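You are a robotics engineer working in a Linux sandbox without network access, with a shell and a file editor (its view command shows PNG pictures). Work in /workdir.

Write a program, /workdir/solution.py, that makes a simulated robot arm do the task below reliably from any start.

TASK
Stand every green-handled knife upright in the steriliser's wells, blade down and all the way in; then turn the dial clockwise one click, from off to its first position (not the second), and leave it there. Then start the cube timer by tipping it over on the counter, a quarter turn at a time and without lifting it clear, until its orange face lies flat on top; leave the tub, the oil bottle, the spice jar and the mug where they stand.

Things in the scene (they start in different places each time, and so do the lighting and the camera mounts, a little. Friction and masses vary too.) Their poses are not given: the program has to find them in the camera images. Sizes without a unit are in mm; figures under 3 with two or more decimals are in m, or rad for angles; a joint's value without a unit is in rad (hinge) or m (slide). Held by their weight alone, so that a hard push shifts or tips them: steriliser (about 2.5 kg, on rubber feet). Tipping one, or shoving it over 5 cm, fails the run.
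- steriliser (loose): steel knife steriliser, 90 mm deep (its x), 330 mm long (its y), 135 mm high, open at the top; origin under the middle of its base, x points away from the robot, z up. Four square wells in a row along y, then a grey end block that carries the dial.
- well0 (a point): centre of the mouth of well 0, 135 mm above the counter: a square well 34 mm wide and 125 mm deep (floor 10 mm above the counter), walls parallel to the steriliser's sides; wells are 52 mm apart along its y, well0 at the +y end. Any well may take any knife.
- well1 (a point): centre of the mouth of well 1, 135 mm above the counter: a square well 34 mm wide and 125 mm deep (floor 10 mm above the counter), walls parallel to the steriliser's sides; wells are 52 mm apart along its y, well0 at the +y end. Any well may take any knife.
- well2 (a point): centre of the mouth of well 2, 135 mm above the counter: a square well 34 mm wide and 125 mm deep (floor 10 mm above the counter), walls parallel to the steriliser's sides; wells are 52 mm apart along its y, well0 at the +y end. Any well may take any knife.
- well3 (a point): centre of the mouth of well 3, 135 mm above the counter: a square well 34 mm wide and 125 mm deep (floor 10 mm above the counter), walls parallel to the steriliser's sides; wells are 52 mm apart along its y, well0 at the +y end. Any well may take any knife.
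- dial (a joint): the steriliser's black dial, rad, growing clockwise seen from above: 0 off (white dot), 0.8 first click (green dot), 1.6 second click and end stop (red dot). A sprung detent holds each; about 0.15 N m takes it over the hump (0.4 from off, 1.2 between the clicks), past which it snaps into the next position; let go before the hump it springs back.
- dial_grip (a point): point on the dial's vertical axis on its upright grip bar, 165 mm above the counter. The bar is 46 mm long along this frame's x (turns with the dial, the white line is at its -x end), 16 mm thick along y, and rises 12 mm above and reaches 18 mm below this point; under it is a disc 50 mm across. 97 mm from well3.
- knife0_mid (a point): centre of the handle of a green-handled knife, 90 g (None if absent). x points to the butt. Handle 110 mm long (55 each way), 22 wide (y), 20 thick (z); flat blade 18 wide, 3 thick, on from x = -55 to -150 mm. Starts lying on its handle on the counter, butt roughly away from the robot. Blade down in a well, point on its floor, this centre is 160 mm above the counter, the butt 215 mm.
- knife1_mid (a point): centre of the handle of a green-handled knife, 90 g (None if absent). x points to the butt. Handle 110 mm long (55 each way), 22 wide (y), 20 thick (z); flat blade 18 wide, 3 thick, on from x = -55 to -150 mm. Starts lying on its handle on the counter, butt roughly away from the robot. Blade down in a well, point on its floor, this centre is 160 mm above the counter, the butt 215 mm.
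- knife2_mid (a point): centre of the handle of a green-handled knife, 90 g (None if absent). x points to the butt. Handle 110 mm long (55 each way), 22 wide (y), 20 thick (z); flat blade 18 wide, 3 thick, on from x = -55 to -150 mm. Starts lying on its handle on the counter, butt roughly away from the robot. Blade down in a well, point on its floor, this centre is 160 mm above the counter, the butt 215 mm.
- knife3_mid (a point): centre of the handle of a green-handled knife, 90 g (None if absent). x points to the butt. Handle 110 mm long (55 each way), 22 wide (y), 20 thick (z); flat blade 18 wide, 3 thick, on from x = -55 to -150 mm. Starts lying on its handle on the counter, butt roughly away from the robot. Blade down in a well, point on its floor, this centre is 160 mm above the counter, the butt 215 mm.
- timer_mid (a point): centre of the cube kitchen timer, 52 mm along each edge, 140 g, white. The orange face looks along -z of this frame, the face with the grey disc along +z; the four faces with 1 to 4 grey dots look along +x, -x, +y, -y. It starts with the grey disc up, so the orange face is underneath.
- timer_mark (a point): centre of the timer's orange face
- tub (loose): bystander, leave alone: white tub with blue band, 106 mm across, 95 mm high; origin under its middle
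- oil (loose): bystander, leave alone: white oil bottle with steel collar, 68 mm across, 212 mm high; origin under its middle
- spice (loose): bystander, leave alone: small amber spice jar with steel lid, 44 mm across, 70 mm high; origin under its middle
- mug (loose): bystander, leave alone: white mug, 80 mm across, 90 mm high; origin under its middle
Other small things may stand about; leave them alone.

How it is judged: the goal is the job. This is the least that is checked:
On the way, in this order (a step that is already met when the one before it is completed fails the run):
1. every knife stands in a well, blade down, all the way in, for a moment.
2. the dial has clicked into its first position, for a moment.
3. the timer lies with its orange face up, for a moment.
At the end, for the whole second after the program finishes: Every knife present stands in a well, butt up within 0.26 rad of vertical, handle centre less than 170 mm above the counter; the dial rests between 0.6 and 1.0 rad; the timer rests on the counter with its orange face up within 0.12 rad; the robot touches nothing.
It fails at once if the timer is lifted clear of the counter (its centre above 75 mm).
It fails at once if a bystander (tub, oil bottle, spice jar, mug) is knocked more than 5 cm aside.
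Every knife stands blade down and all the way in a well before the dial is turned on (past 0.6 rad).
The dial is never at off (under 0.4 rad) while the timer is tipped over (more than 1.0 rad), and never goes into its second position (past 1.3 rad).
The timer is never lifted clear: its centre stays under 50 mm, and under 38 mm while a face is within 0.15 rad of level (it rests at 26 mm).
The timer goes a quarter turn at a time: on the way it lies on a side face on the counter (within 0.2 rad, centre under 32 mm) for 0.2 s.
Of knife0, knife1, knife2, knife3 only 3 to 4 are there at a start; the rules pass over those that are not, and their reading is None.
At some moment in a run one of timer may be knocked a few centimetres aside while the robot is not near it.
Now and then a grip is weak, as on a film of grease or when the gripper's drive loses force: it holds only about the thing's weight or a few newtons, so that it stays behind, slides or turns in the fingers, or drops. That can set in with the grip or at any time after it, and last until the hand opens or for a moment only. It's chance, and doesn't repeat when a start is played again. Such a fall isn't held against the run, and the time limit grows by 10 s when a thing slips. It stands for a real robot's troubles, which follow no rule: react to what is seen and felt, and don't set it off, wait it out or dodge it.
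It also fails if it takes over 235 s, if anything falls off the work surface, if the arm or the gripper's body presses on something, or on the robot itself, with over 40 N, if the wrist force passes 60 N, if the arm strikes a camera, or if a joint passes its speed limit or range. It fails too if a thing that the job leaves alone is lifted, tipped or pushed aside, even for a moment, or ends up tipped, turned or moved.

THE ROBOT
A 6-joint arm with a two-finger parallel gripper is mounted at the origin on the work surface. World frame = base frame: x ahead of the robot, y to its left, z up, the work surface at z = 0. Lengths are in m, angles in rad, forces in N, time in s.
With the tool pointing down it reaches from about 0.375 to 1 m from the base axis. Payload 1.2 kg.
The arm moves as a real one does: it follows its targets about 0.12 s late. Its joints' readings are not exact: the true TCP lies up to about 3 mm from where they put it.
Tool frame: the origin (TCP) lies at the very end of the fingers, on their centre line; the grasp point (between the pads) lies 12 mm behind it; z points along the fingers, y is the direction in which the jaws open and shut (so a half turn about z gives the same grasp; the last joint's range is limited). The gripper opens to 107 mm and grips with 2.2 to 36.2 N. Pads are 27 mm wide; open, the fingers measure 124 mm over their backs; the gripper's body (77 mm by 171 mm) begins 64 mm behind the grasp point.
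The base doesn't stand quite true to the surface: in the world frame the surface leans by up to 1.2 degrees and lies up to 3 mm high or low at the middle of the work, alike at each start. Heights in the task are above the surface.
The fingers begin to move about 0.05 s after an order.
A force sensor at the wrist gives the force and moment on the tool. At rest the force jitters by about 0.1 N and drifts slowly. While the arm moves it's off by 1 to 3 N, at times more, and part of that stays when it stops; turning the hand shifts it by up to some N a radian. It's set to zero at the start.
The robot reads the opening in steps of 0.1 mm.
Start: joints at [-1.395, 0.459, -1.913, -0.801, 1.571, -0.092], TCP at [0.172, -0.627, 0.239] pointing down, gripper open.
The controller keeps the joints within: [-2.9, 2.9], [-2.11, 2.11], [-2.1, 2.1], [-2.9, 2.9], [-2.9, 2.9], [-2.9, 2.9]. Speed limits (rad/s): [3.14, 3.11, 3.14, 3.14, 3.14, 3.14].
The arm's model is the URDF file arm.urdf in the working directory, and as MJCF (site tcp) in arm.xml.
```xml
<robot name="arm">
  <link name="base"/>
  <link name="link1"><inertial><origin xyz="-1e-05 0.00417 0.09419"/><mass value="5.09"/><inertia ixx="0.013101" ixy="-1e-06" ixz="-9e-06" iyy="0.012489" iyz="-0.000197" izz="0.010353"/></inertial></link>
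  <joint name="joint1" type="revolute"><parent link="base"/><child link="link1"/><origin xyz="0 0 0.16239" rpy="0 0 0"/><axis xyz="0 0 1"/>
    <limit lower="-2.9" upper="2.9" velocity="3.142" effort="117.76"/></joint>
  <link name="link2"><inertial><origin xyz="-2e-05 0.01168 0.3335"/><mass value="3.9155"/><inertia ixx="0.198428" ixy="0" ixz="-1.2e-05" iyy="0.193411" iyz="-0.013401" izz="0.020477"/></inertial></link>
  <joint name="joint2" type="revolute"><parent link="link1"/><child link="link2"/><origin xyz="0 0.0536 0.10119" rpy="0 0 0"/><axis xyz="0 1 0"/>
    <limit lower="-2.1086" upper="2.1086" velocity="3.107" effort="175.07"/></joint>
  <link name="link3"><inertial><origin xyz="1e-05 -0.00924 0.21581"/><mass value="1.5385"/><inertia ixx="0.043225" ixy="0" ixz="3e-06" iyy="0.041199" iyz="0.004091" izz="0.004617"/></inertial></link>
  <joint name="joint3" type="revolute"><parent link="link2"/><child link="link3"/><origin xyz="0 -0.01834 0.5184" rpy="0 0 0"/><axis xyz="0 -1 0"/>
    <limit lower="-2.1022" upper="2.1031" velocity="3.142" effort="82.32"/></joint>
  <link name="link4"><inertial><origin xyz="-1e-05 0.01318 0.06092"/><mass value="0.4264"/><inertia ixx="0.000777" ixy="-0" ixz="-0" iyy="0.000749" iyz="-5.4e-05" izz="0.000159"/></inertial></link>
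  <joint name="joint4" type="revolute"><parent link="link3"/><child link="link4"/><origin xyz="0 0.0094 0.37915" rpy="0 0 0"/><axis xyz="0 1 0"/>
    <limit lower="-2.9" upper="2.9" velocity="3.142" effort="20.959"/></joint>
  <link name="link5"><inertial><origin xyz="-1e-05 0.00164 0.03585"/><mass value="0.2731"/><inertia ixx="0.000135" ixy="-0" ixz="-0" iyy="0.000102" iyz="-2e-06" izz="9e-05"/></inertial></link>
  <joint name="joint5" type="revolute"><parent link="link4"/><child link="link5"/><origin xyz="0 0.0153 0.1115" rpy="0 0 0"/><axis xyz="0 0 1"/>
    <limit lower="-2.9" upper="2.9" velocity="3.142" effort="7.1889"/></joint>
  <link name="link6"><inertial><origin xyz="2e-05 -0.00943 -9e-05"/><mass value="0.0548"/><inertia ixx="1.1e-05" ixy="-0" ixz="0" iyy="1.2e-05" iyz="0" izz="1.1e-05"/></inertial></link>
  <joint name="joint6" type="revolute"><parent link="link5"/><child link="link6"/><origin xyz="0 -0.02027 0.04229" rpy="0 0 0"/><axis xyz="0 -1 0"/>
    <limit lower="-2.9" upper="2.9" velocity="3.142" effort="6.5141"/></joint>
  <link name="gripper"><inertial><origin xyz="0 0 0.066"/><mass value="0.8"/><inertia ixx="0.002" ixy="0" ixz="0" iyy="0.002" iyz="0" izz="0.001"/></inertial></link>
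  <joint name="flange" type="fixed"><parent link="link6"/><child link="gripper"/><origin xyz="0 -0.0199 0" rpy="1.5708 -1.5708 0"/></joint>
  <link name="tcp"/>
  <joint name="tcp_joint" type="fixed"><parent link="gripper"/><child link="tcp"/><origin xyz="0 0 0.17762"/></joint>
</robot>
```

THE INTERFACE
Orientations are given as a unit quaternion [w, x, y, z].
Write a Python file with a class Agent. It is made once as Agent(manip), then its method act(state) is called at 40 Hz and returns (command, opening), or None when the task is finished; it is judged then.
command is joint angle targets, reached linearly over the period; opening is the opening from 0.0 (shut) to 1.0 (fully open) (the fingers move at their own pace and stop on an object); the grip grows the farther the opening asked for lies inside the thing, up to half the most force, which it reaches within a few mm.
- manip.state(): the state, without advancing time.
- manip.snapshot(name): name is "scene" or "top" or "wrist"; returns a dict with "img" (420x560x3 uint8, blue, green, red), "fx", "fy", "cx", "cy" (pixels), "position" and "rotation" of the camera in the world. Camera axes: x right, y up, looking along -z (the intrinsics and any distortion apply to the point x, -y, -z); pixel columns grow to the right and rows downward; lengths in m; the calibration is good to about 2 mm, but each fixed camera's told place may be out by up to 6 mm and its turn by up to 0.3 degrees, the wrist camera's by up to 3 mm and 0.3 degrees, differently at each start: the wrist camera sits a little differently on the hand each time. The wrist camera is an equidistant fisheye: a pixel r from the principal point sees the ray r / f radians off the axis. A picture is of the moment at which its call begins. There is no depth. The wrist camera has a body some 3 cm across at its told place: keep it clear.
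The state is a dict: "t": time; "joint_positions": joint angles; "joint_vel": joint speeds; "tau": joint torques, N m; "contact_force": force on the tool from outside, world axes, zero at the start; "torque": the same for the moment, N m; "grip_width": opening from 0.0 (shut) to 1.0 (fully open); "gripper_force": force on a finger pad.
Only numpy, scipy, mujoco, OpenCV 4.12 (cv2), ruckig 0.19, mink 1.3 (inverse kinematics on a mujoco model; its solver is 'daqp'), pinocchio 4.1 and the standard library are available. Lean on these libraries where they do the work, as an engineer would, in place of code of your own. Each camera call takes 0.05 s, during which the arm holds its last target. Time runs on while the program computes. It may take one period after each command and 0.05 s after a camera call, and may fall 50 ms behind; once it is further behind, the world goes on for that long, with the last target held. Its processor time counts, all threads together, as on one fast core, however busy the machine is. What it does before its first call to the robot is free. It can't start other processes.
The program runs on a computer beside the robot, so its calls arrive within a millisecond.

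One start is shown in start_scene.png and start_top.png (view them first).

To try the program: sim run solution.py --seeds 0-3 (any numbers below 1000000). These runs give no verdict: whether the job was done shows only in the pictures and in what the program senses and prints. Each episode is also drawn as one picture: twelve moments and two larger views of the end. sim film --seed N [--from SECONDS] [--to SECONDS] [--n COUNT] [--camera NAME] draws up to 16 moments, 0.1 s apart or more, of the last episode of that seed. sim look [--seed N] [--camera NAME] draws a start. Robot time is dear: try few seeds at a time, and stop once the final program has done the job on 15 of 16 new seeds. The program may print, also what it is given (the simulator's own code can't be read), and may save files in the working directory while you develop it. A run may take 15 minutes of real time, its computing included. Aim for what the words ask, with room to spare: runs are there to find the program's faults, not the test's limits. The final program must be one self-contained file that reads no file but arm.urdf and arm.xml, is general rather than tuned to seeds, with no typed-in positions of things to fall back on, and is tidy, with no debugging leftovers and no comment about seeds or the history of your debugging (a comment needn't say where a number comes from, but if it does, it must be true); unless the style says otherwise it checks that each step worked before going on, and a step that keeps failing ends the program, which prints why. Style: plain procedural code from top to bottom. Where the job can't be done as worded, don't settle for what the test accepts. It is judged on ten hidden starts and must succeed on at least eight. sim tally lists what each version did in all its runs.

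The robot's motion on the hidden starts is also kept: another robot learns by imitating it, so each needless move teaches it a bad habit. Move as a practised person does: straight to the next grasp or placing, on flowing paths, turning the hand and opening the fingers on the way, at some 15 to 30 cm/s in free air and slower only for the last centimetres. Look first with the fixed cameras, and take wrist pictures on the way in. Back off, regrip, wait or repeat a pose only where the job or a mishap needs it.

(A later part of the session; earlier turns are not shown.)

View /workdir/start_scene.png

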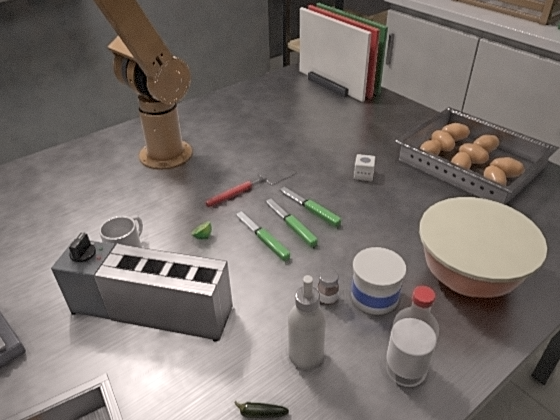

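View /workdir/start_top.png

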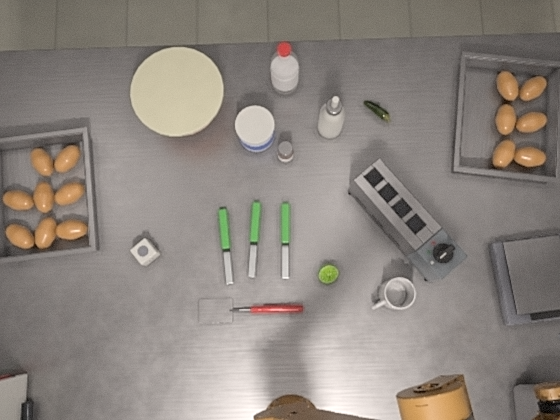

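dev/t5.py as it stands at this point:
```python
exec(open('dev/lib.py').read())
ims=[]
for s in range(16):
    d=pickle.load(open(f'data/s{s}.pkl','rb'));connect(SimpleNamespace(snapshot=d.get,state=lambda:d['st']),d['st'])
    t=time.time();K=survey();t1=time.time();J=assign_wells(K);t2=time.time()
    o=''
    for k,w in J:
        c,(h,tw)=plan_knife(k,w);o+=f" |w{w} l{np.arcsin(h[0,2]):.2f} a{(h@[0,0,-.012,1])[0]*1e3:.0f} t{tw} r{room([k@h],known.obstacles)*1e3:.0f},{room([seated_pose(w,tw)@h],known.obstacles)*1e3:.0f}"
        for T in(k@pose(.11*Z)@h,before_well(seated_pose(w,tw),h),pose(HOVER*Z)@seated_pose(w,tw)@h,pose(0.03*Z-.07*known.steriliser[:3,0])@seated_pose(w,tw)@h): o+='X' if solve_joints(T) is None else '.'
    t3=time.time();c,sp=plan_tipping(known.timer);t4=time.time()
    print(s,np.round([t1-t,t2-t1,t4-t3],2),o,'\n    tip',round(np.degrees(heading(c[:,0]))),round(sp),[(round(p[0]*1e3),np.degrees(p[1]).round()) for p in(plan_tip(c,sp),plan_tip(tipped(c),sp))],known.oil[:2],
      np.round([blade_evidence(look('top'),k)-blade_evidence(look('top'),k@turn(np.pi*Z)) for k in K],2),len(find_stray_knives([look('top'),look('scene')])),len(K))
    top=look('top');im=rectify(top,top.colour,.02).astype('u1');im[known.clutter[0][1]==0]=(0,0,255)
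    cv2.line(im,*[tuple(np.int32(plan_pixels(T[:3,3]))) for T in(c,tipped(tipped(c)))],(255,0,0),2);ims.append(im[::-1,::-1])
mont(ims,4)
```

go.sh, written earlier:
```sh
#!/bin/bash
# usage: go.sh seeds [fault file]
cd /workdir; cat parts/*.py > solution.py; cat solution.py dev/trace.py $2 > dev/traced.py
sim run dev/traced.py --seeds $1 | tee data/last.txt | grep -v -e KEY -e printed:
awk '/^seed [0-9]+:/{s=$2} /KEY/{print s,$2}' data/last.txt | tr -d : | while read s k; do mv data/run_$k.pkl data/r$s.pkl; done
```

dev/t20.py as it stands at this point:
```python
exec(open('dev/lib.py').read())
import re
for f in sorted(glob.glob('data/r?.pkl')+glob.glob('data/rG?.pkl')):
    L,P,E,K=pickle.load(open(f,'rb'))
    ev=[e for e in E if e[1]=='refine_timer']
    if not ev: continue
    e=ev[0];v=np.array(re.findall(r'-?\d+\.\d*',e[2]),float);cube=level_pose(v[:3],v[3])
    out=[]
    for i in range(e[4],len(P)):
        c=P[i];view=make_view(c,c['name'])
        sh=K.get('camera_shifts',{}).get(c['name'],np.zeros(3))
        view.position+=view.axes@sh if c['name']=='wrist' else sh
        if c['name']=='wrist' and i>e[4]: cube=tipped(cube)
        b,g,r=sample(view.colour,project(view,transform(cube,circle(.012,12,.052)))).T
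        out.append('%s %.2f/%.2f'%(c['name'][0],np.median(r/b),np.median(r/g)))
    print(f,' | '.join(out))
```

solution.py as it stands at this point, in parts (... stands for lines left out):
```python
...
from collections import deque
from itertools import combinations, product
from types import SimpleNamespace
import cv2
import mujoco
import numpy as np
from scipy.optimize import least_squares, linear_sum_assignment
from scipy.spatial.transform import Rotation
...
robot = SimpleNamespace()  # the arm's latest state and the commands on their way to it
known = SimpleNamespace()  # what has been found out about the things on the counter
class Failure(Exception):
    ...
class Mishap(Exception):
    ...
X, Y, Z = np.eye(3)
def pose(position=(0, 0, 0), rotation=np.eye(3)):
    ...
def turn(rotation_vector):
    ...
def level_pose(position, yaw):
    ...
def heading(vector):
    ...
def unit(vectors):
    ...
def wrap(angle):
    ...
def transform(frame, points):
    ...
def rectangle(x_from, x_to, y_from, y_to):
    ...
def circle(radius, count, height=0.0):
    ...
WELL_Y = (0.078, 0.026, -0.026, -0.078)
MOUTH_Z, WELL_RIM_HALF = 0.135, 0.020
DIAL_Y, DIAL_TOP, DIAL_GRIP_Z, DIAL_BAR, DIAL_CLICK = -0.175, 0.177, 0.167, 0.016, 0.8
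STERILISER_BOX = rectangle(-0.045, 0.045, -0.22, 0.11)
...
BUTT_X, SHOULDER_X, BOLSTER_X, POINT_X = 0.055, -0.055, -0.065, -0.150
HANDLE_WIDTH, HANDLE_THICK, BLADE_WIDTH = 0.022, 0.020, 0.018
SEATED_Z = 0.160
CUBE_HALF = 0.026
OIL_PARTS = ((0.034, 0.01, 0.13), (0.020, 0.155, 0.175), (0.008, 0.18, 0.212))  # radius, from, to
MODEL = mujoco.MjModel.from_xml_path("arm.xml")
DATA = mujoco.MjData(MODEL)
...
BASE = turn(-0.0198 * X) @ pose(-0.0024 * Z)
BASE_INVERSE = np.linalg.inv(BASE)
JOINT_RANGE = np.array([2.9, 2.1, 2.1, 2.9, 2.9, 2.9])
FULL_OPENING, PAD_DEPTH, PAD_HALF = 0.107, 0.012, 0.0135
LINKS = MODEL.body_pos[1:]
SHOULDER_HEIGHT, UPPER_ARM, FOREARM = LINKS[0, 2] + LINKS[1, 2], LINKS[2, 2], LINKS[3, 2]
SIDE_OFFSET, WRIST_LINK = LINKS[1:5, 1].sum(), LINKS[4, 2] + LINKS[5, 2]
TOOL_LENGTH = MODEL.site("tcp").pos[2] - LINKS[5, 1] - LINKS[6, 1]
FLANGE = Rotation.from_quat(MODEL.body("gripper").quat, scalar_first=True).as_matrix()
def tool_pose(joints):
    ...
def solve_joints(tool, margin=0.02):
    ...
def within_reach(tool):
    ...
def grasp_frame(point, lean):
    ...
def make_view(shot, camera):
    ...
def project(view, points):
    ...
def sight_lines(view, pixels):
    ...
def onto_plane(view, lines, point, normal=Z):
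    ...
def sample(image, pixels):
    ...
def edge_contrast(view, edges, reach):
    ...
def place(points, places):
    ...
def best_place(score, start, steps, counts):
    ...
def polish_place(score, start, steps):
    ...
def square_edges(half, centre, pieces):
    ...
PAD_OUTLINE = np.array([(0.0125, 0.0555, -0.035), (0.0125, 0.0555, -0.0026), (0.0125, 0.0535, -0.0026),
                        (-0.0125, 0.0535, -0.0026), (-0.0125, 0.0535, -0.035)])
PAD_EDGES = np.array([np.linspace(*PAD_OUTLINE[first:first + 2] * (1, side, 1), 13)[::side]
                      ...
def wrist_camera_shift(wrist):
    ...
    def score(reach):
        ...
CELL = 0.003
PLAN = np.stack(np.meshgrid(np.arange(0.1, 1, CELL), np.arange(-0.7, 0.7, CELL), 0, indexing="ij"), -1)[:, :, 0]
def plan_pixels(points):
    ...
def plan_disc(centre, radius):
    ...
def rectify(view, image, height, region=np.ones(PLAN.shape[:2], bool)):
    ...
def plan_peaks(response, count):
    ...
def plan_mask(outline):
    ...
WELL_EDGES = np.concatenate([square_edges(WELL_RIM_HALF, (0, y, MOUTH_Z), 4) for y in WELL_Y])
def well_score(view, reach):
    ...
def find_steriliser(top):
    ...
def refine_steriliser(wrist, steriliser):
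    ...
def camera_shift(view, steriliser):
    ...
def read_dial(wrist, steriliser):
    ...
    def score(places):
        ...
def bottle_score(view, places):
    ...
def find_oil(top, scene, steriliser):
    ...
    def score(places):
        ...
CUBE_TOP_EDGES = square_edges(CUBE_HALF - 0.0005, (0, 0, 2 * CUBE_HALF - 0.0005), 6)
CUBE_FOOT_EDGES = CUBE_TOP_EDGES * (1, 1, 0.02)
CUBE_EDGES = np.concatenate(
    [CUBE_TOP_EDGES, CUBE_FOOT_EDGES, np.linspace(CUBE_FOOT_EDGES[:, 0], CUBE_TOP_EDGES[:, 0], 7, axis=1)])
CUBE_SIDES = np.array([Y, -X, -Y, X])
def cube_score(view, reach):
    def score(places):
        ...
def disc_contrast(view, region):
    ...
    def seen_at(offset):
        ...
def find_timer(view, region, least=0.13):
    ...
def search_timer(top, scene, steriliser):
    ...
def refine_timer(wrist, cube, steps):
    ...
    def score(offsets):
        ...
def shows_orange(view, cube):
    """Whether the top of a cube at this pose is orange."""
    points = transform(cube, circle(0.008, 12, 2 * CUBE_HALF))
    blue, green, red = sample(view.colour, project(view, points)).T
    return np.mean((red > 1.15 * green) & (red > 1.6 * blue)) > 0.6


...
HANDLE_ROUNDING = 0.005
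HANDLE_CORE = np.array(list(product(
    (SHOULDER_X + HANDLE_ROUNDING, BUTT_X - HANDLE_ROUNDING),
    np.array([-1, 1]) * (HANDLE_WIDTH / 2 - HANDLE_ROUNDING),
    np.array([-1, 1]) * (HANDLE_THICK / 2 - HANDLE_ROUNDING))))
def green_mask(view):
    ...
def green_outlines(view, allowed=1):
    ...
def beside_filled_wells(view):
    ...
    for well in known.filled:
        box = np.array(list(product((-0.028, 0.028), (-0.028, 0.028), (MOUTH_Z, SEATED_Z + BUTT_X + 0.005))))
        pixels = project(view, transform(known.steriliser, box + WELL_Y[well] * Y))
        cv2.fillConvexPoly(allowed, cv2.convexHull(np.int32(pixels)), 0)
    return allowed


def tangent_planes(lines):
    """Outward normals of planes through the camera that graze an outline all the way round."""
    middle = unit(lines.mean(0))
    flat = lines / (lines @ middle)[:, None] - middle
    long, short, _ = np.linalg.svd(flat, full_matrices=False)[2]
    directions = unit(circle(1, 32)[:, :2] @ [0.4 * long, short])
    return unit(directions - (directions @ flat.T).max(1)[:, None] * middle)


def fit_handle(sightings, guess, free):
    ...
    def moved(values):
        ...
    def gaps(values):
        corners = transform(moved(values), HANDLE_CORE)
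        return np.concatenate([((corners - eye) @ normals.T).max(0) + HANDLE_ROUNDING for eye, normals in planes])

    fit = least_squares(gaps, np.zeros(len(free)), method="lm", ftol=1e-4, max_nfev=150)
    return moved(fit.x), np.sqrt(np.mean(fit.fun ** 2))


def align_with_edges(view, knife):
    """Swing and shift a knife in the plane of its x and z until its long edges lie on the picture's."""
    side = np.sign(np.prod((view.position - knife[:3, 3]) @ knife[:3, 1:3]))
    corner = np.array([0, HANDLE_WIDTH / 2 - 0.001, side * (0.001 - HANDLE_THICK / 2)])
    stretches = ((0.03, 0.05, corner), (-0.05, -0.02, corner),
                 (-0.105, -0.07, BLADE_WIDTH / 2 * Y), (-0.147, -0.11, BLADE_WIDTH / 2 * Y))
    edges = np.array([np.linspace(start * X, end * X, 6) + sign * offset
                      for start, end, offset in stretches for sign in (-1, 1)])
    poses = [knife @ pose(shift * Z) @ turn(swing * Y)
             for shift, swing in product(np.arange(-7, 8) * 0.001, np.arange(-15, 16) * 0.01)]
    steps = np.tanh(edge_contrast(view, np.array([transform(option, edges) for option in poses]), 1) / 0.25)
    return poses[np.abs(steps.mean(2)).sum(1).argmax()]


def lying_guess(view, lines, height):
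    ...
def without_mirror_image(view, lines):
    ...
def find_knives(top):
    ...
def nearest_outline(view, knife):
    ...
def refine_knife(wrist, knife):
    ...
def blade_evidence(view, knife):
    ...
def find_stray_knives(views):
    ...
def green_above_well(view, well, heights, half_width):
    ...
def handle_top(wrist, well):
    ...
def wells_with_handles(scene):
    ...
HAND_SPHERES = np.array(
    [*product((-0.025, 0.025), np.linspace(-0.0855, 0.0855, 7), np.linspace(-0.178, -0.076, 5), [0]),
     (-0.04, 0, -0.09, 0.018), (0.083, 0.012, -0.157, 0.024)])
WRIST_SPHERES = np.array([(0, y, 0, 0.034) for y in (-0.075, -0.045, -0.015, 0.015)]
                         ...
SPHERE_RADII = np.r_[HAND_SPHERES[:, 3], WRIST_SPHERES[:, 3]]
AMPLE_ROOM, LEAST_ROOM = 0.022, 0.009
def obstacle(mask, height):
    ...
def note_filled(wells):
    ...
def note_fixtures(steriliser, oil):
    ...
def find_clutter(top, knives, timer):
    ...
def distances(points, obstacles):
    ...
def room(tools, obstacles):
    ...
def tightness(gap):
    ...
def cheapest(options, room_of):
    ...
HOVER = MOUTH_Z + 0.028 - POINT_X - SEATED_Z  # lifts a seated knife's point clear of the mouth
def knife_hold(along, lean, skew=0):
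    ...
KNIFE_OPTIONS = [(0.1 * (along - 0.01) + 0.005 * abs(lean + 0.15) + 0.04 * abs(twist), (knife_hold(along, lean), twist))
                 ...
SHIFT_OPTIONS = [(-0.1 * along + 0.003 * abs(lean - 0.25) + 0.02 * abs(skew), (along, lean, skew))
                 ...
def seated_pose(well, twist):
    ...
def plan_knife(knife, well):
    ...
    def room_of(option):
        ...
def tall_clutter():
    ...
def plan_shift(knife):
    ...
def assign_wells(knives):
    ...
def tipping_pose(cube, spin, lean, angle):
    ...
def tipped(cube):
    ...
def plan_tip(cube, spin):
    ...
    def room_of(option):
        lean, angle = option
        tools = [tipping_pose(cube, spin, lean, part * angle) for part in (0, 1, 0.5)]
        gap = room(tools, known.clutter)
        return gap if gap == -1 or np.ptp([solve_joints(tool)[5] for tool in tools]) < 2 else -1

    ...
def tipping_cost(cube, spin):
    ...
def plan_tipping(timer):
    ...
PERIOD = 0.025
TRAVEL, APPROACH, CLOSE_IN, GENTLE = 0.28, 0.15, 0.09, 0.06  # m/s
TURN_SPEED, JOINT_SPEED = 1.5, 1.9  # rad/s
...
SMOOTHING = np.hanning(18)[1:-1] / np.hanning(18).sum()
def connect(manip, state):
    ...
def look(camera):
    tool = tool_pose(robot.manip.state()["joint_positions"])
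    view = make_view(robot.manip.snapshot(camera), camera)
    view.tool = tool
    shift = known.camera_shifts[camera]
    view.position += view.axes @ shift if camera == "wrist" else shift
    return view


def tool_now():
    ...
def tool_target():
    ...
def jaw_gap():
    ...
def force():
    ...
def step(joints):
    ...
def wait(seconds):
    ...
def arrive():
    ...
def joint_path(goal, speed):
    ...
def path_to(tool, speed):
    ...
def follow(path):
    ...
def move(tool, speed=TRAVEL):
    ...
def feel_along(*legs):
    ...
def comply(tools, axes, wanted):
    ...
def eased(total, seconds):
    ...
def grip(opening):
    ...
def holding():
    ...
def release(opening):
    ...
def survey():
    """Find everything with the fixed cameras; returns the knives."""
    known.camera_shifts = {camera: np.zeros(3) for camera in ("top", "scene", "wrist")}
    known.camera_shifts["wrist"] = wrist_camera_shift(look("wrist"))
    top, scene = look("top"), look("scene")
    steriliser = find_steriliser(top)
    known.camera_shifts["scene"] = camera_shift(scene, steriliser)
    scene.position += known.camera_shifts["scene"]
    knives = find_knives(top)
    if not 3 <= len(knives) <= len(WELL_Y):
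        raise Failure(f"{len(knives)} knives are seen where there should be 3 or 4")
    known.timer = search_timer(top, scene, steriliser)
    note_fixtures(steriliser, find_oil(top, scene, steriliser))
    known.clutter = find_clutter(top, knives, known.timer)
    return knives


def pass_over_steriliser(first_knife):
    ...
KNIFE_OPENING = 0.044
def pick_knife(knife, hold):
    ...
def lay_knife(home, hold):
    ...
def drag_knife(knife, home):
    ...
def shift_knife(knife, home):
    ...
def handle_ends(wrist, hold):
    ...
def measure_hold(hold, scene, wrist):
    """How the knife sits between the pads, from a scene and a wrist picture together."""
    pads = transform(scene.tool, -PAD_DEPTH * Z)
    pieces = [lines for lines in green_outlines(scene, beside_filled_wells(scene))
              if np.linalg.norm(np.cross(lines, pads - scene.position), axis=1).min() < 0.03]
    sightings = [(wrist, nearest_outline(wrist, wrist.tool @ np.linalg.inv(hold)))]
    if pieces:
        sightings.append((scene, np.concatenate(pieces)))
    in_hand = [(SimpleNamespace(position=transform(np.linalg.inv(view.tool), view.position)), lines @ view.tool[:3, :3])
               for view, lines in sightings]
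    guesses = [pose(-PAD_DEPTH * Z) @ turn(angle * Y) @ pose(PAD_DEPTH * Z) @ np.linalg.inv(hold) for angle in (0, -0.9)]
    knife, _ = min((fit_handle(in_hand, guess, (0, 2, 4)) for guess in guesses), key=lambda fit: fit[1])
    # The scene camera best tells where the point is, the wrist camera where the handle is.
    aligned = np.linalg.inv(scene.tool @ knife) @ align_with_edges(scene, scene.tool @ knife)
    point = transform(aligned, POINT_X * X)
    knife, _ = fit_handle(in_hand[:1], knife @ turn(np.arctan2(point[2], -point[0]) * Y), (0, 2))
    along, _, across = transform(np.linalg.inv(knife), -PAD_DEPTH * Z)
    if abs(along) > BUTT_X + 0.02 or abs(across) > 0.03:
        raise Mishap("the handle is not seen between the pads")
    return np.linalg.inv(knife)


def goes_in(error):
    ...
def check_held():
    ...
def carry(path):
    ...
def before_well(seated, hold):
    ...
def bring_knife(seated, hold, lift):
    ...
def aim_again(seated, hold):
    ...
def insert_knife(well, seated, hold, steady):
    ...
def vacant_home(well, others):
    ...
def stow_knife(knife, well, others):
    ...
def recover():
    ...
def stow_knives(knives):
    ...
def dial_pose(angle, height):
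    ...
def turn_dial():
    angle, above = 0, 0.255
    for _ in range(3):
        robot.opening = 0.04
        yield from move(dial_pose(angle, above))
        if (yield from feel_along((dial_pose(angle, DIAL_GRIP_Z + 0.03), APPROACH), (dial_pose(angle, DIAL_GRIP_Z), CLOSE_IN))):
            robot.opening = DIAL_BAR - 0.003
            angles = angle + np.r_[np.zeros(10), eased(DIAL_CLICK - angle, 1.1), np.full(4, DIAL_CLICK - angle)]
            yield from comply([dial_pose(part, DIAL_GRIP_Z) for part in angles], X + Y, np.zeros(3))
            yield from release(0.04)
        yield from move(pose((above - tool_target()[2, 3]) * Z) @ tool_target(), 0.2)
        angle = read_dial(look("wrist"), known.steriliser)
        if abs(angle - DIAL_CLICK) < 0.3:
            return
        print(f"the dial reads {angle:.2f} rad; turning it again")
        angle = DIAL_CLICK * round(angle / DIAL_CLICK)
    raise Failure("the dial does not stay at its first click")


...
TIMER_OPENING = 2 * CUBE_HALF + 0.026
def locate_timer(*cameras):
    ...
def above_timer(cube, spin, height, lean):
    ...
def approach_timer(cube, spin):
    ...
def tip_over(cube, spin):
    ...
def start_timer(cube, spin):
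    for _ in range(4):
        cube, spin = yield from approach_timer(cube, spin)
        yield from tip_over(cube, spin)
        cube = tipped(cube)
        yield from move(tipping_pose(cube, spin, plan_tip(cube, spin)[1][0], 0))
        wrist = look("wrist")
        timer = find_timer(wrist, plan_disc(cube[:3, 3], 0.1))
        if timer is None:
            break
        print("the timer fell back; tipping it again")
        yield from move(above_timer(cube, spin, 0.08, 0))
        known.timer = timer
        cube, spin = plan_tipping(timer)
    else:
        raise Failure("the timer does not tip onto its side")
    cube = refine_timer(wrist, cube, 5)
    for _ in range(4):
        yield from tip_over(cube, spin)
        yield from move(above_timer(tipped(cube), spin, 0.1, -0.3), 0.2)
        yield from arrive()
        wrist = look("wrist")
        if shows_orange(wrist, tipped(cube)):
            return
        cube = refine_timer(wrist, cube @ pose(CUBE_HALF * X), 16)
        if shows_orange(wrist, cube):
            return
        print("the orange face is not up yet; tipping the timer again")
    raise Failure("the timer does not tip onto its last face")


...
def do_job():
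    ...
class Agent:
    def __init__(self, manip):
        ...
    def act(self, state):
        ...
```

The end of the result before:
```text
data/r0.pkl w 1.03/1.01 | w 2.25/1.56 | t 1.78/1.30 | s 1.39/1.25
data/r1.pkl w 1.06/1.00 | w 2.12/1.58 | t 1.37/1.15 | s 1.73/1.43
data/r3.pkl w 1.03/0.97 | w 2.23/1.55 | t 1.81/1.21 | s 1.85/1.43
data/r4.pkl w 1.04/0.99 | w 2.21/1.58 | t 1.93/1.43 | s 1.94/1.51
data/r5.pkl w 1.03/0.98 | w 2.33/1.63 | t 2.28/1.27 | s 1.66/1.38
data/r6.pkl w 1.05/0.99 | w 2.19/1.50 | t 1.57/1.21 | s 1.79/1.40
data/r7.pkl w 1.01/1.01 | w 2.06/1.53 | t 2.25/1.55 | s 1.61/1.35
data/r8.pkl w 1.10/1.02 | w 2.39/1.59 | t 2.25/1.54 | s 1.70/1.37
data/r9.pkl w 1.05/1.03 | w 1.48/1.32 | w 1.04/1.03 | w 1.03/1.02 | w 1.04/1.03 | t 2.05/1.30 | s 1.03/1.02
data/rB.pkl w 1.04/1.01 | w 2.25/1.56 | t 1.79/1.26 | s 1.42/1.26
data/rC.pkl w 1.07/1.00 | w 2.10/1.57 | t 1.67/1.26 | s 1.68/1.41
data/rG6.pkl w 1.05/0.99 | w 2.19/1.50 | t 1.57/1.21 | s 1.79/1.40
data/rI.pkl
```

```bash
cd /workdir && cat dev/t17.py; cat dev/ev.py; python dev/ev.py I measure_hold err handle_ends grip feel_along stow_knife | head -120
```

```text
exec(open('dev/lib.py').read())
cases=pickle.load(open('data/cases.pkl','rb'));known.filled=set()
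for r,tr,s,w in cases:
    h=knife_hold(.01,-tr);t=time.time();m=measure_hold(h,s,w);print(r,round(pp(m)[4]-tr,3),((transform(h@np.linalg.inv(m),[POINT_X*X,SHOULDER_X*X])-[POINT_X*X,SHOULDER_X*X])*1e3).round(1).ravel()[[2,5,3]],round(time.time()-t,3))
import pickle,sys
L,P,E,K=pickle.load(open(f'data/r{sys.argv[1]}.pkl','rb'))
for e in E:
    if len(sys.argv)<3 or e[1] in sys.argv[2:]: print('%.2f %s %s [%dms pic%d]'%e)
6.03 feel_along True [0ms pic4]
6.28 grip None [0ms pic4]
6.28 handle_ends [152. 348.] [0ms pic5]
7.08 handle_ends [151. 347.] [0ms pic6]
11.35 feel_along True [0ms pic10]
11.62 grip None [0ms pic10]
13.90 feel_along True [0ms pic10]
15.75 feel_along True [0ms pic11]
16.02 grip None [0ms pic11]
16.02 handle_ends [150. 349.] [4ms pic12]
16.82 handle_ends [150. 351.] [4ms pic13]
22.10 feel_along True [0ms pic17]
22.48 grip None [0ms pic17]
24.95 feel_along True [0ms pic17]
27.02 feel_along True [0ms pic18]
27.30 grip None [0ms pic18]
27.30 handle_ends [150. 349.] [0ms pic19]
28.10 handle_ends [151. 350.] [4ms pic20]
29.23 handle_ends [148. 350.] [0ms pic21]
29.23 measure_hold [ 0.0102  0.     -0.007   3.1416 -0.1202] [20ms pic22]
29.23 err 10.4/4.7/1.1 [0ms pic0]
29.73 measure_hold [ 0.0086  0.     -0.0005  3.1416  0.052 ] [16ms pic24]
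29.73 err -22.4/-11.9/1.4 [0ms pic0]
30.38 measure_hold [0.0089 0.     0.0013 3.1416 0.1253] [20ms pic26]
30.38 err -15.4/-7.7/1.2 [0ms pic0]
30.98 measure_hold [0.0083 0.     0.0014 3.1416 0.0829] [24ms pic28]
30.98 err 5.2/1.8/0.9 [0ms pic0]
31.90 feel_along False [0ms pic28]
32.50 measure_hold [0.0085 0.     0.0016 3.1416 0.1051] [23ms pic30]
32.50 err -3.9/-1.6/0.3 [0ms pic0]
33.42 feel_along False [0ms pic30]
34.02 measure_hold [0.0079 0.     0.0018 3.1416 0.0631] [23ms pic32]
34.02 err -2.8/-0.9/0.9 [0ms pic0]
34.98 feel_along False [0ms pic32]
35.58 measure_hold [0.0072 0.     0.0016 3.1416 0.0128] [24ms pic34]
35.58 err 25.4/9.6/2.0 [0ms pic0]
36.27 measure_hold [0.0077 0.     0.0033 3.1416 0.093 ] [21ms pic36]
36.27 err -13.2/-6.4/-1.5 [0ms pic0]
36.85 measure_hold [0.0073 0.     0.001  3.1416 0.0144] [24ms pic38]
36.85 err 13.0/6.3/0.8 [0ms pic0]
37.42 measure_hold [0.0078 0.     0.0036 3.1416 0.1066] [16ms pic40]
37.42 err -15.1/-7.1/-0.3 [0ms pic0]
38.00 measure_hold [0.0073 0.     0.0024 3.1416 0.0571] [20ms pic42]
38.00 err 6.5/2.7/1.2 [0ms pic0]
38.90 feel_along False [0ms pic42]
43.10 feel_along True [0ms pic42]
45.95 feel_along True [0ms pic46]
46.23 grip None [0ms pic46]
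46.23 handle_ends [151. 349.] [0ms pic47]
47.02 handle_ends [152. 350.] [4ms pic48]
48.15 handle_ends [ 0. 71.] [4ms pic49]
52.33 feel_along True [0ms pic50]
56.92 feel_along True [0ms pic53]
62.92 feel_along True [0ms pic57]
63.17 grip None [0ms pic57]
66.40 feel_along True [0ms pic57]
68.28 feel_along True [0ms pic58]
68.53 grip None [0ms pic58]
68.53 handle_ends [152. 347.] [4ms pic59]
69.33 handle_ends [153. 348.] [3ms pic60]
70.45 handle_ends [151. 349.] [2ms pic61]
70.45 measure_hold [ 0.0097  0.     -0.0056  3.1416 -0.0647] [20ms pic62]
70.45 err 0.1/-0.3/1.1 [0ms pic0]
72.40 feel_along True [0ms pic62]
72.95 stow_knife None [0ms pic63]
75.45 feel_along True [0ms pic64]
75.70 grip None [0ms pic64]
75.70 handle_ends [151. 357.] [4ms pic65]
76.60 handle_ends [151. 357.] [4ms pic66]
77.80 handle_ends [151. 358.] [0ms pic67]
79.70 feel_along True [0ms pic67]
80.25 stow_knife None [0ms pic68]
83.00 feel_along True [0ms pic69]
83.25 grip None [0ms pic69]
83.25 handle_ends [151. 357.] [0ms pic70]
84.30 handle_ends [152. 358.] [4ms pic71]
85.67 handle_ends [151. 358.] [4ms pic72]
87.58 feel_along True [0ms pic72]
88.12 stow_knife None [0ms pic73]
91.22 feel_along True [0ms pic74]
91.47 grip None [0ms pic74]
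91.47 handle_ends [151. 358.] [4ms pic75]
92.70 handle_ends [152. 360.] [2ms pic76]
94.22 handle_ends [151. 360.] [4ms pic77]
94.22 measure_hold [ 0.0066  0.     -0.0041  3.1416  0.214 ] [23ms pic78]
94.22 err 1.0/0.5/0.8 [0ms pic0]
96.17 feel_along True [0ms pic78]
96.72 stow_knife None [0ms pic79]
98.67 feel_along True [0ms pic80]
105.34 feel_along True [0ms pic83]
105.62 grip None [0ms pic83]
108.64 feel_along True [0ms pic84]
108.92 grip None [0ms pic84]
113.14 feel_along True [0ms pic85]
113.42 grip None [0ms pic85]
117.62 feel_along True [0ms pic86]
117.89 grip None [0ms pic86]
122.09 feel_along True [0ms pic87]
122.37 grip None [0ms pic87]
```

```bash
cd /workdir && python - <<'E'
exec(open('dev/ed.py').read())
sub('b','''    points = transform(cube, circle(0.008, 12, 2 * CUBE_HALF))
    blue, green, red = sample(view.colour, project(view, points)).T
    return np.mean((red > 1.15 * green) & (red > 1.6 * blue)) > 0.6''','''    points = transform(cube, circle(0.01, 12, 2 * CUBE_HALF))
    blue, green, red = sample(view.colour, project(view, points)).T
    return np.mean((red > 1.1 * green) & (red > 1.2 * blue)) > 0.5''')
sub('b','"""Whether the top of a cube at this pose is orange."""','"""Whether the top of a cube at this pose is orange, however paled by glare."""')
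sub('b','''def align_with_edges(view, knife):
    """Swing and shift a knife in the plane of its x and z until its long edges lie on the picture's."""''','''def align_with_edges(view, knife, across_blade):
    """Swing and shift a knife in the plane of its x and z until its long edges lie on the picture's."""''')
sub('b','''    stretches = ((0.03, 0.05, corner), (-0.05, -0.02, corner),
                 (-0.105, -0.07, BLADE_WIDTH / 2 * Y), (-0.147, -0.11, BLADE_WIDTH / 2 * Y))''','''    blade = BLADE_WIDTH / 2 * across_blade
    stretches = ((0.03, 0.05, corner), (-0.05, -0.02, corner), (-0.105, -0.07, blade), (-0.147, -0.11, blade))''')
sub('e','''    aligned = np.linalg.inv(scene.tool @ knife) @ align_with_edges(scene, scene.tool @ knife)''','''    on_its_side = jaw_gap() < (HANDLE_WIDTH + HANDLE_THICK) / 2
    aligned = np.linalg.inv(scene.tool @ knife) @ align_with_edges(scene, scene.tool @ knife, Z if on_its_side else Y)''')
E
cat > dev/t21.py <<'E'
exec(open('dev/lib.py').read())
L,P,E,K=pickle.load(open('data/rI.pkl','rb'));vars(known).update(K);known.filled=set()
def V(i):
    c=P[i];v=make_view(c,c['name']);v.tool=tool_pose(c['st']['joint_positions']);sh=K['camera_shifts'][c['name']]
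    v.position+=v.axes@sh if c['name']=='wrist' else sh;return v
ims=[]
for i in range(21,43,2):
    a,b=V(i),V(i+1);s,w=(a,b) if a.camera=='scene' else (b,a)
    robot.state=P[i]['st'];h=measure_hold(knife_hold(.01,0),s,w)
    print(i,round(jaw_gap(),4),pp(h),handle_ends(w,h))
    k=s.tool@np.linalg.inv(h)
    ims.append(overlay(P[i if a is s else i+1],s,transform(k,np.r_[boxpts(-.055,.055,.01,.011),boxpts(-.15,-.055,.001,.009)]),4,20,(260,480)))
mont(ims,6)
for f in sorted(glob.glob('data/r?.pkl')):
    L=pickle.load(open(f,'rb'))[0];g=np.array([l['grip_width']*.107 for l in L if l['gripper_force']>10]);g=g[(g>.018)&(g<.025)];print(f,np.percentile(g,[2,50,98]))
E
python dev/t21.py
```

View /workdir/data/m.png

```text
21 0.02 [ 0.0092  0.     -0.0043  3.1416 -0.053 ] [148. 350.]
23 0.02 [ 0.0089  0.     -0.0031  3.1416 -0.0457] [148. 350.]
25 0.02 [ 0.0087  0.     -0.0018  3.1416  0.0224] [149. 350.]
27 0.02 [ 0.0083  0.     -0.0006  3.1416  0.0195] [150. 350.]
29 0.0199 [ 0.008   0.     -0.0008  3.1416  0.0264] [149. 350.]
31 0.0199 [0.0087 0.     0.0047 3.1416 0.1903] [150. 349.]
33 0.0199 [ 0.007   0.     -0.0003  3.1416 -0.036 ] [151. 348.]
35 0.0199 [ 0.0073  0.     -0.0016  3.1416 -0.055 ] [150. 348.]
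37 0.0199 [ 0.0072  0.      0.0002  3.1416 -0.0056] [151. 348.]
39 0.0199 [ 0.0076  0.     -0.0017  3.1416 -0.0554] [150. 348.]
41 0.0199 [0.0074 0.     0.0028 3.1416 0.0772] [151. 348.]
data/r0.pkl [0.0219 0.022  0.022 ]
data/r1.pkl [0.0219 0.0219 0.0219]
data/r3.pkl [0.0219 0.0219 0.0219]
data/r4.pkl [0.0219 0.0219 0.0219]
data/r5.pkl [0.0219 0.0219 0.0219]
data/r6.pkl [0.0219 0.0219 0.0219]
data/r7.pkl [0.02   0.0219 0.0219]
data/r8.pkl [0.0199 0.0219 0.0219]
data/r9.pkl [0.0219 0.0219 0.0219]
data/rA.pkl [0.0218 0.0219 0.0222]
data/rB.pkl [0.0219 0.0219 0.0227]
data/rC.pkl [0.0219 0.0219 0.022 ]
data/rD.pkl [0.0219 0.0219 0.0219]
Traceback (most recent call last):
  File "/workdir/dev/t21.py", line 15, in <module>
    L=pickle.load(open(f,'rb'))[0];g=np.array([l['grip_width']*.107 for l in L if l['gripper_force']>10]);g=g[(g>.018)&(g<.025)];print(f,np.percentile(g,[2,50,98]))
                                                                                                                                         ~~~~~~~~~~~~~^^^^^^^^^^^^^
IndexError: index -1 is out of bounds for axis 0 with size 0
```

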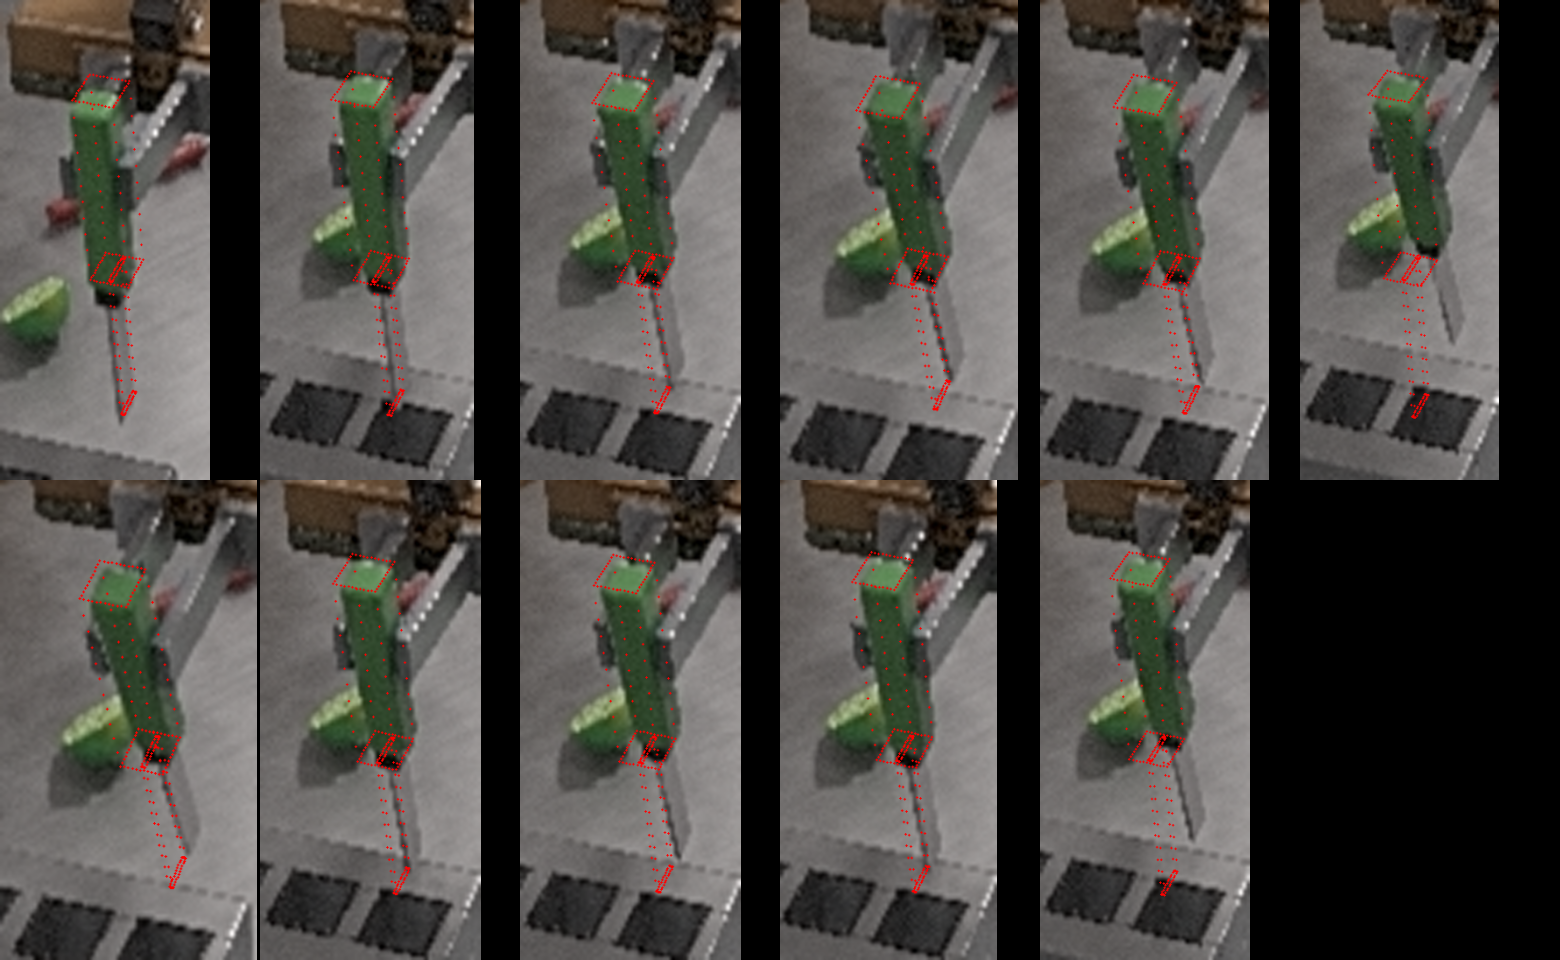

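```bash
cd /workdir && python - <<'E'
exec(open('dev/ed.py').read())
sub('b','''def tangent_planes(lines):''','''def beside_backdrop(scene):
    """The scene camera's pixels less the green things, such as a lime, that still look as at the start."""
    same = np.abs(np.log((scene.colour + 10) / (known.backdrop.colour + 10))).max(2) < 0.2
    return 1 - cv2.dilate(green_mask(known.backdrop) & same, np.ones((3, 3)))


def tangent_planes(lines):''')
sub('e','green_outlines(scene, beside_filled_wells(scene))','green_outlines(scene, beside_filled_wells(scene) & beside_backdrop(scene))')
sub('e','''    known.clutter = find_clutter(top, knives, known.timer)
''','''    known.clutter, known.backdrop = find_clutter(top, knives, known.timer), scene
''')
E
sed -i 's/^ims=\[\]/ims=[];known.backdrop=V(2)/; /^for f in sorted/,$d' dev/t21.py
cat >> dev/t21.py <<'E'
ims=[]
for i in range(21,43,2):
    a,b=V(i),V(i+1);s=a if a.camera=='scene' else b
    im=P[i if a is s else i+1]['img'].copy();im[(green_mask(s)&beside_backdrop(s))>0]=(255,0,255)
    ims.append(overlay(dict(img=im),s,transform(s.tool@np.linalg.inv(knife_hold(.01,.07)),np.r_[boxpts(-.055,.055,.01,.011),boxpts(-.15,-.055,.001,.009)]),4,20,(260,480)))
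mont(ims,6)
E
python dev/t21.py
```

View /workdir/data/m.png

```text
21 0.02 [ 0.0092  0.     -0.0043  3.1416 -0.053 ] [148. 350.]
23 0.02 [ 0.0099  0.     -0.0062  3.1416 -0.1237] [148. 350.]
25 0.02 [ 0.0091  0.     -0.0047  3.1416 -0.0595] [149. 350.]
27 0.02 [ 0.0087  0.     -0.0034  3.1416 -0.058 ] [150. 350.]
29 0.0199 [ 0.0084  0.     -0.004   3.1416 -0.0627] [149. 350.]
31 0.0199 [ 0.0082  0.     -0.0039  3.1416 -0.0898] [150. 349.]
33 0.0199 [ 0.0078  0.     -0.0036  3.1416 -0.1142] [151. 348.]
35 0.0199 [ 0.0083  0.     -0.0045  3.1416 -0.1238] [150. 348.]
37 0.0199 [ 0.0083  0.     -0.0046  3.1416 -0.1254] [151. 348.]
39 0.0199 [ 0.0086  0.     -0.005   3.1416 -0.1321] [150. 348.]
41 0.0199 [ 0.0082  0.     -0.0043  3.1416 -0.1199] [151. 348.]
```

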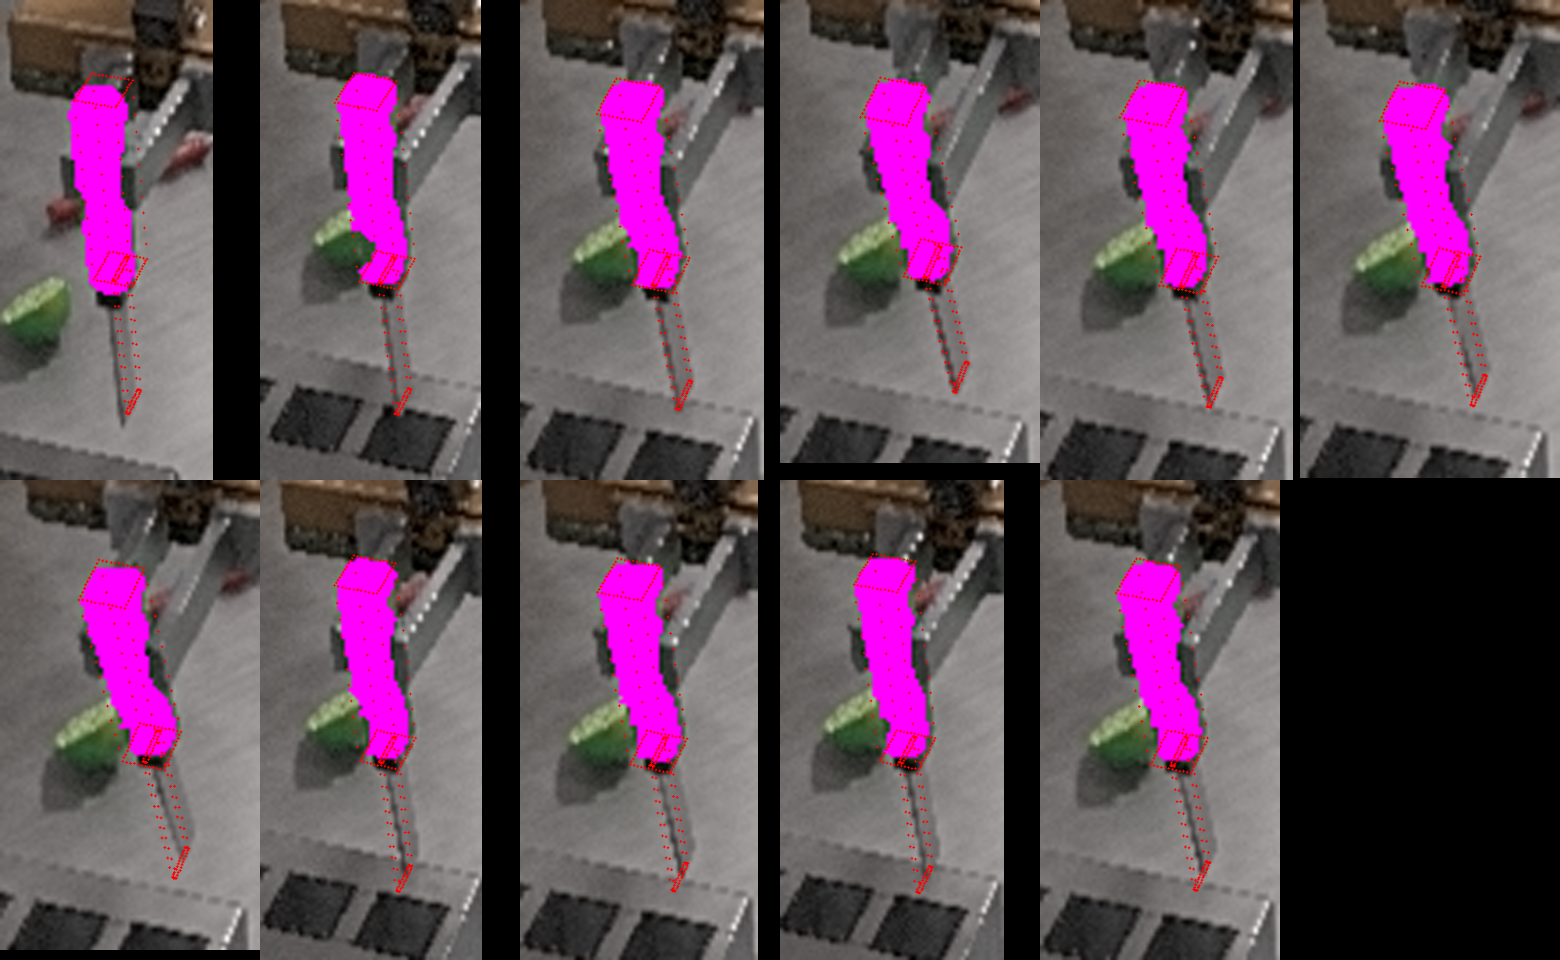

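```bash
cd /workdir && python - <<'E'
exec(open('dev/ed.py').read())
span('e','''    for _ in range(4):
        yield from tip_over(cube, spin)
        yield from move(above_timer(tipped''','''    raise Failure("the timer does not tip onto its last''','''    for _ in range(3):
        yield from tip_over(cube, spin)
        expected = tipped(cube)
        yield from move(above_timer(expected, spin, 0.1, -0.3), 0.2)
        yield from arrive()
        wrist, scene = look("wrist"), look("scene")
        cube = refine_timer(wrist, cube @ pose(CUBE_HALF * X), 16)
        if any(shows_orange(view, spot) for view, spot in product((wrist, scene), (expected, cube))):
            return
        print("the orange face is not up yet; tipping the timer again")
''')
sub('e','the timer fell back; tipping it again','the timer still lies disc up; tipping it again')
sub('c','gap = room(tools, known.clutter)','gap = room(tools, known.clutter + known.obstacles)')
E
python dev/t5.py 2>&1 | tail -40; dev/go.sh 9-12
```

```text
0 [0.46 0.05 0.17]  |w0 l-0.01 a10 t0 r22,22.... |w1 l-0.15 a10 t0 r22,22.... |w2 l-0.15 a10 t0 r22,22.... |w3 l-0.15 a10 t0 r22,22...X 
    tip -97 0 [(5, array([25., 78.])), (5, array([25., 78.]))] [ 0.789 -0.115] [1.54 1.65 1.6  1.43] 4 4
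1 [0.41 0.1  0.15]  |w0 l-0.08 a10 t0 r22,22.... |w1 l-0.15 a10 t0 r22,22...X |w2 l-0.29 a10 t0 r22,22...X 
    tip -79 3 [(7, array([25., 78.])), (1, array([35., 88.]))] [ 0.765 -0.119] [1.14 1.33 1.21] 3 3
2 [0.37 0.06 0.2 ]  |w0 l-0.08 a10 t0 r22,22.... |w1 l-0.15 a10 t0 r22,22.... |w3 l-0.29 a10 t0 r22,22...X |w2 l-0.15 a10 t0 r22,22.... 
    tip -111 0 [(8, array([15., 68.])), (5, array([25., 78.]))] [ 0.794 -0.125] [1.41 1.52 1.62 1.7 ] 4 4
3 [0.43 0.02 0.14]  |w0 l-0.15 a10 t0 r22,22.... |w1 l-0.15 a10 t0 r22,22.... |w2 l-0.22 a10 t0 r22,22...X 
    tip -89 0 [(8, array([15., 68.])), (5, array([25., 78.]))] [ 0.78  -0.125] [1.85 1.94 1.87] 3 3
4 [0.41 0.04 0.14]  |w0 l-0.01 a10 t0 r22,22.... |w1 l-0.15 a10 t0 r22,22.... |w2 l-0.15 a10 t0 r22,22.... 
    tip 164 0 [(5, array([25., 78.])), (1, array([35., 88.]))] [ 0.776 -0.12 ] [1.14 1.52 1.21] 3 3
5 [0.43 0.01 0.16]  |w0 l-0.15 a10 t0 r22,22.... |w1 l-0.15 a10 t0 r22,22.... |w2 l-0.15 a10 t0 r22,22.... 
    tip -126 0 [(10, array([15., 68.])), (12, array([15., 58.]))] [ 0.8   -0.138] [1.7  1.77 1.71] 3 3
6 [0.46 0.01 0.1 ]  |w0 l-0.15 a10 t0 r22,22.... |w1 l-0.15 a10 t0 r22,22.... |w2 l-0.15 a10 t0 r22,22.... 
    tip 133 0 [(4, array([45., 88.])), (1, array([45., 88.]))] [ 0.812 -0.14 ] [1.   1.13 1.02] 3 3
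7 [0.43 0.01 0.1 ]  |w0 l-0.15 a10 t0 r22,22.... |w1 l-0.15 a10 t0 r22,22.... |w2 l-0.15 a10 t0 r22,22.... 
    tip 148 0 [(1, array([35., 88.])), (1, array([35., 88.]))] [ 0.782 -0.149] [1.97 1.94 2.01] 3 3
8 [0.42 0.12 0.1 ]  |w0 l-0.01 a10 t0 r22,22.... |w3 l-0.43 a10 t0 r22,22X..X |w1 l-0.15 a10 t0 r22,22.... |w2 l-0.29 a10 t0 r22,22...X 
    tip 143 0 [(1, array([45., 88.])), (1, array([45., 88.]))] [ 0.786 -0.127] [1.59 1.4  1.74 1.63] 4 4
9 [0.4  0.1  0.16]  |w0 l0.06 a10 t0 r22,22.... |w1 l-0.15 a10 t0 r22,22.... |w2 l-0.15 a10 t0 r22,22...X |w3 l-0.22 a10 t0 r22,22...X 
    tip -70 3 [(12, array([ 5., 58.])), (1, array([45., 88.]))] [ 0.777 -0.107] [1.57 1.55 1.74 1.58] 4 4
10 [0.4  0.01 0.12]  |w0 l-0.15 a10 t0 r22,22.... |w1 l-0.15 a10 t0 r22,22.... |w2 l-0.15 a10 t0 r22,22.... 
    tip -51 3 [(4, array([35., 78.])), (1, array([55., 88.]))] [ 0.768 -0.136] [1.45 1.5  1.53] 3 3
11 [0.4  0.04 0.11]  |w0 l-0.15 a10 t0 r22,22.... |w1 l-0.15 a10 t0 r22,22.... |w3 l-0.36 a10 t0 r22,22X..X |w2 l-0.15 a10 t0 r22,22...X 
    tip -74 0 [(1, array([35., 88.])), (1, array([35., 88.]))] [ 0.79  -0.142] [1.28 1.63 1.25 1.58] 4 4
12 [0.46 0.1  0.08]  |w0 l-0.01 a10 t0 r22,22.... |w1 l-0.15 a10 t0 r22,22.... |w3 l-0.36 a10 t0 r22,22.... |w2 l-0.15 a10 t0 r22,22...X 
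    tip 136 0 [(1, array([45., 88.])), (1, array([45., 88.]))] [ 0.763 -0.104] [1.82 1.56 1.88 1.77] 4 4
13 [0.43 0.01 0.21]  |w0 l-0.15 a10 t0 r22,22.... |w1 l-0.15 a10 t0 r22,22.... |w2 l-0.15 a10 t0 r22,22.... 
    tip -55 3 [(18, array([15., 58.])), (4, array([35., 78.]))] [ 0.806 -0.134] [1.52 1.73 1.62] 3 3
14 [0.41 0.04 0.13]  |w0 l-0.01 a10 t0 r22,22.... |w1 l-0.15 a10 t0 r22,22.... |w2 l-0.15 a10 t0 r22,22.... 
    tip 170 0 [(5, array([25., 78.])), (1, array([35., 88.]))] [ 0.78  -0.136] [1.7  1.42 1.86] 3 3
15 [0.41 0.03 0.15]  |w0 l-0.01 a10 t0 r22,22.... |w1 l-0.15 a10 t0 r22,22.... |w2 l-0.15 a10 t0 r22,22.... |w3 l-0.15 a10 t0 r22,22...X 
    tip -60 3 [(4, array([35., 78.])), (1, array([45., 88.]))] [ 0.776 -0.138] [1.6  1.48 1.59 1.62] 4 4
seed 9: ran (53.23 s, 0.53 s of it while the program computed)
  peaks (forces smoothed over 0.04 s; joint_speed as a share of its limit): {'wrist_N': 6.98, 'joint_speed': 0.66}
    done: 4 knives in the wells, dial at its first click, timer orange face up
seed 10: ran (49.83 s, 0.45 s of it while the program computed)
  peaks (forces smoothed over 0.04 s; joint_speed as a share of its limit): {'wrist_N': 28.51, 'joint_speed': 0.6}
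    the knife moved in the hand or met the rim; aiming again
    the knife moved in the hand or met the rim; aiming again
    done: 3 knives in the wells, dial at its first click, timer orange face up
seed 11: ran (52.28 s, 0.46 s of it while the program computed)
  peaks (forces smoothed over 0.04 s; joint_speed as a share of its limit): {'wrist_N': 6.5, 'joint_speed': 0.6}
    done: 4 knives in the wells, dial at its first click, timer orange face up
seed 12: ran (58.58 s, 0.61 s of it while the program computed)
  peaks (forces smoothed over 0.04 s; joint_speed as a share of its limit): {'wrist_N': 6.09, 'joint_speed': 0.6}
    the timer still lies disc up; tipping it again
    done: 4 knives in the wells, dial at its first click, timer orange face up
seed 9 drawn, picture: /workdir/pics/film_49_9.png
seed 10 drawn, picture: /workdir/pics/film_49_10.png
seed 11 drawn, picture: /workdir/pics/film_49_11.png
seed 12 drawn, picture: /workdir/pics/film_49_12.png
4 run
```

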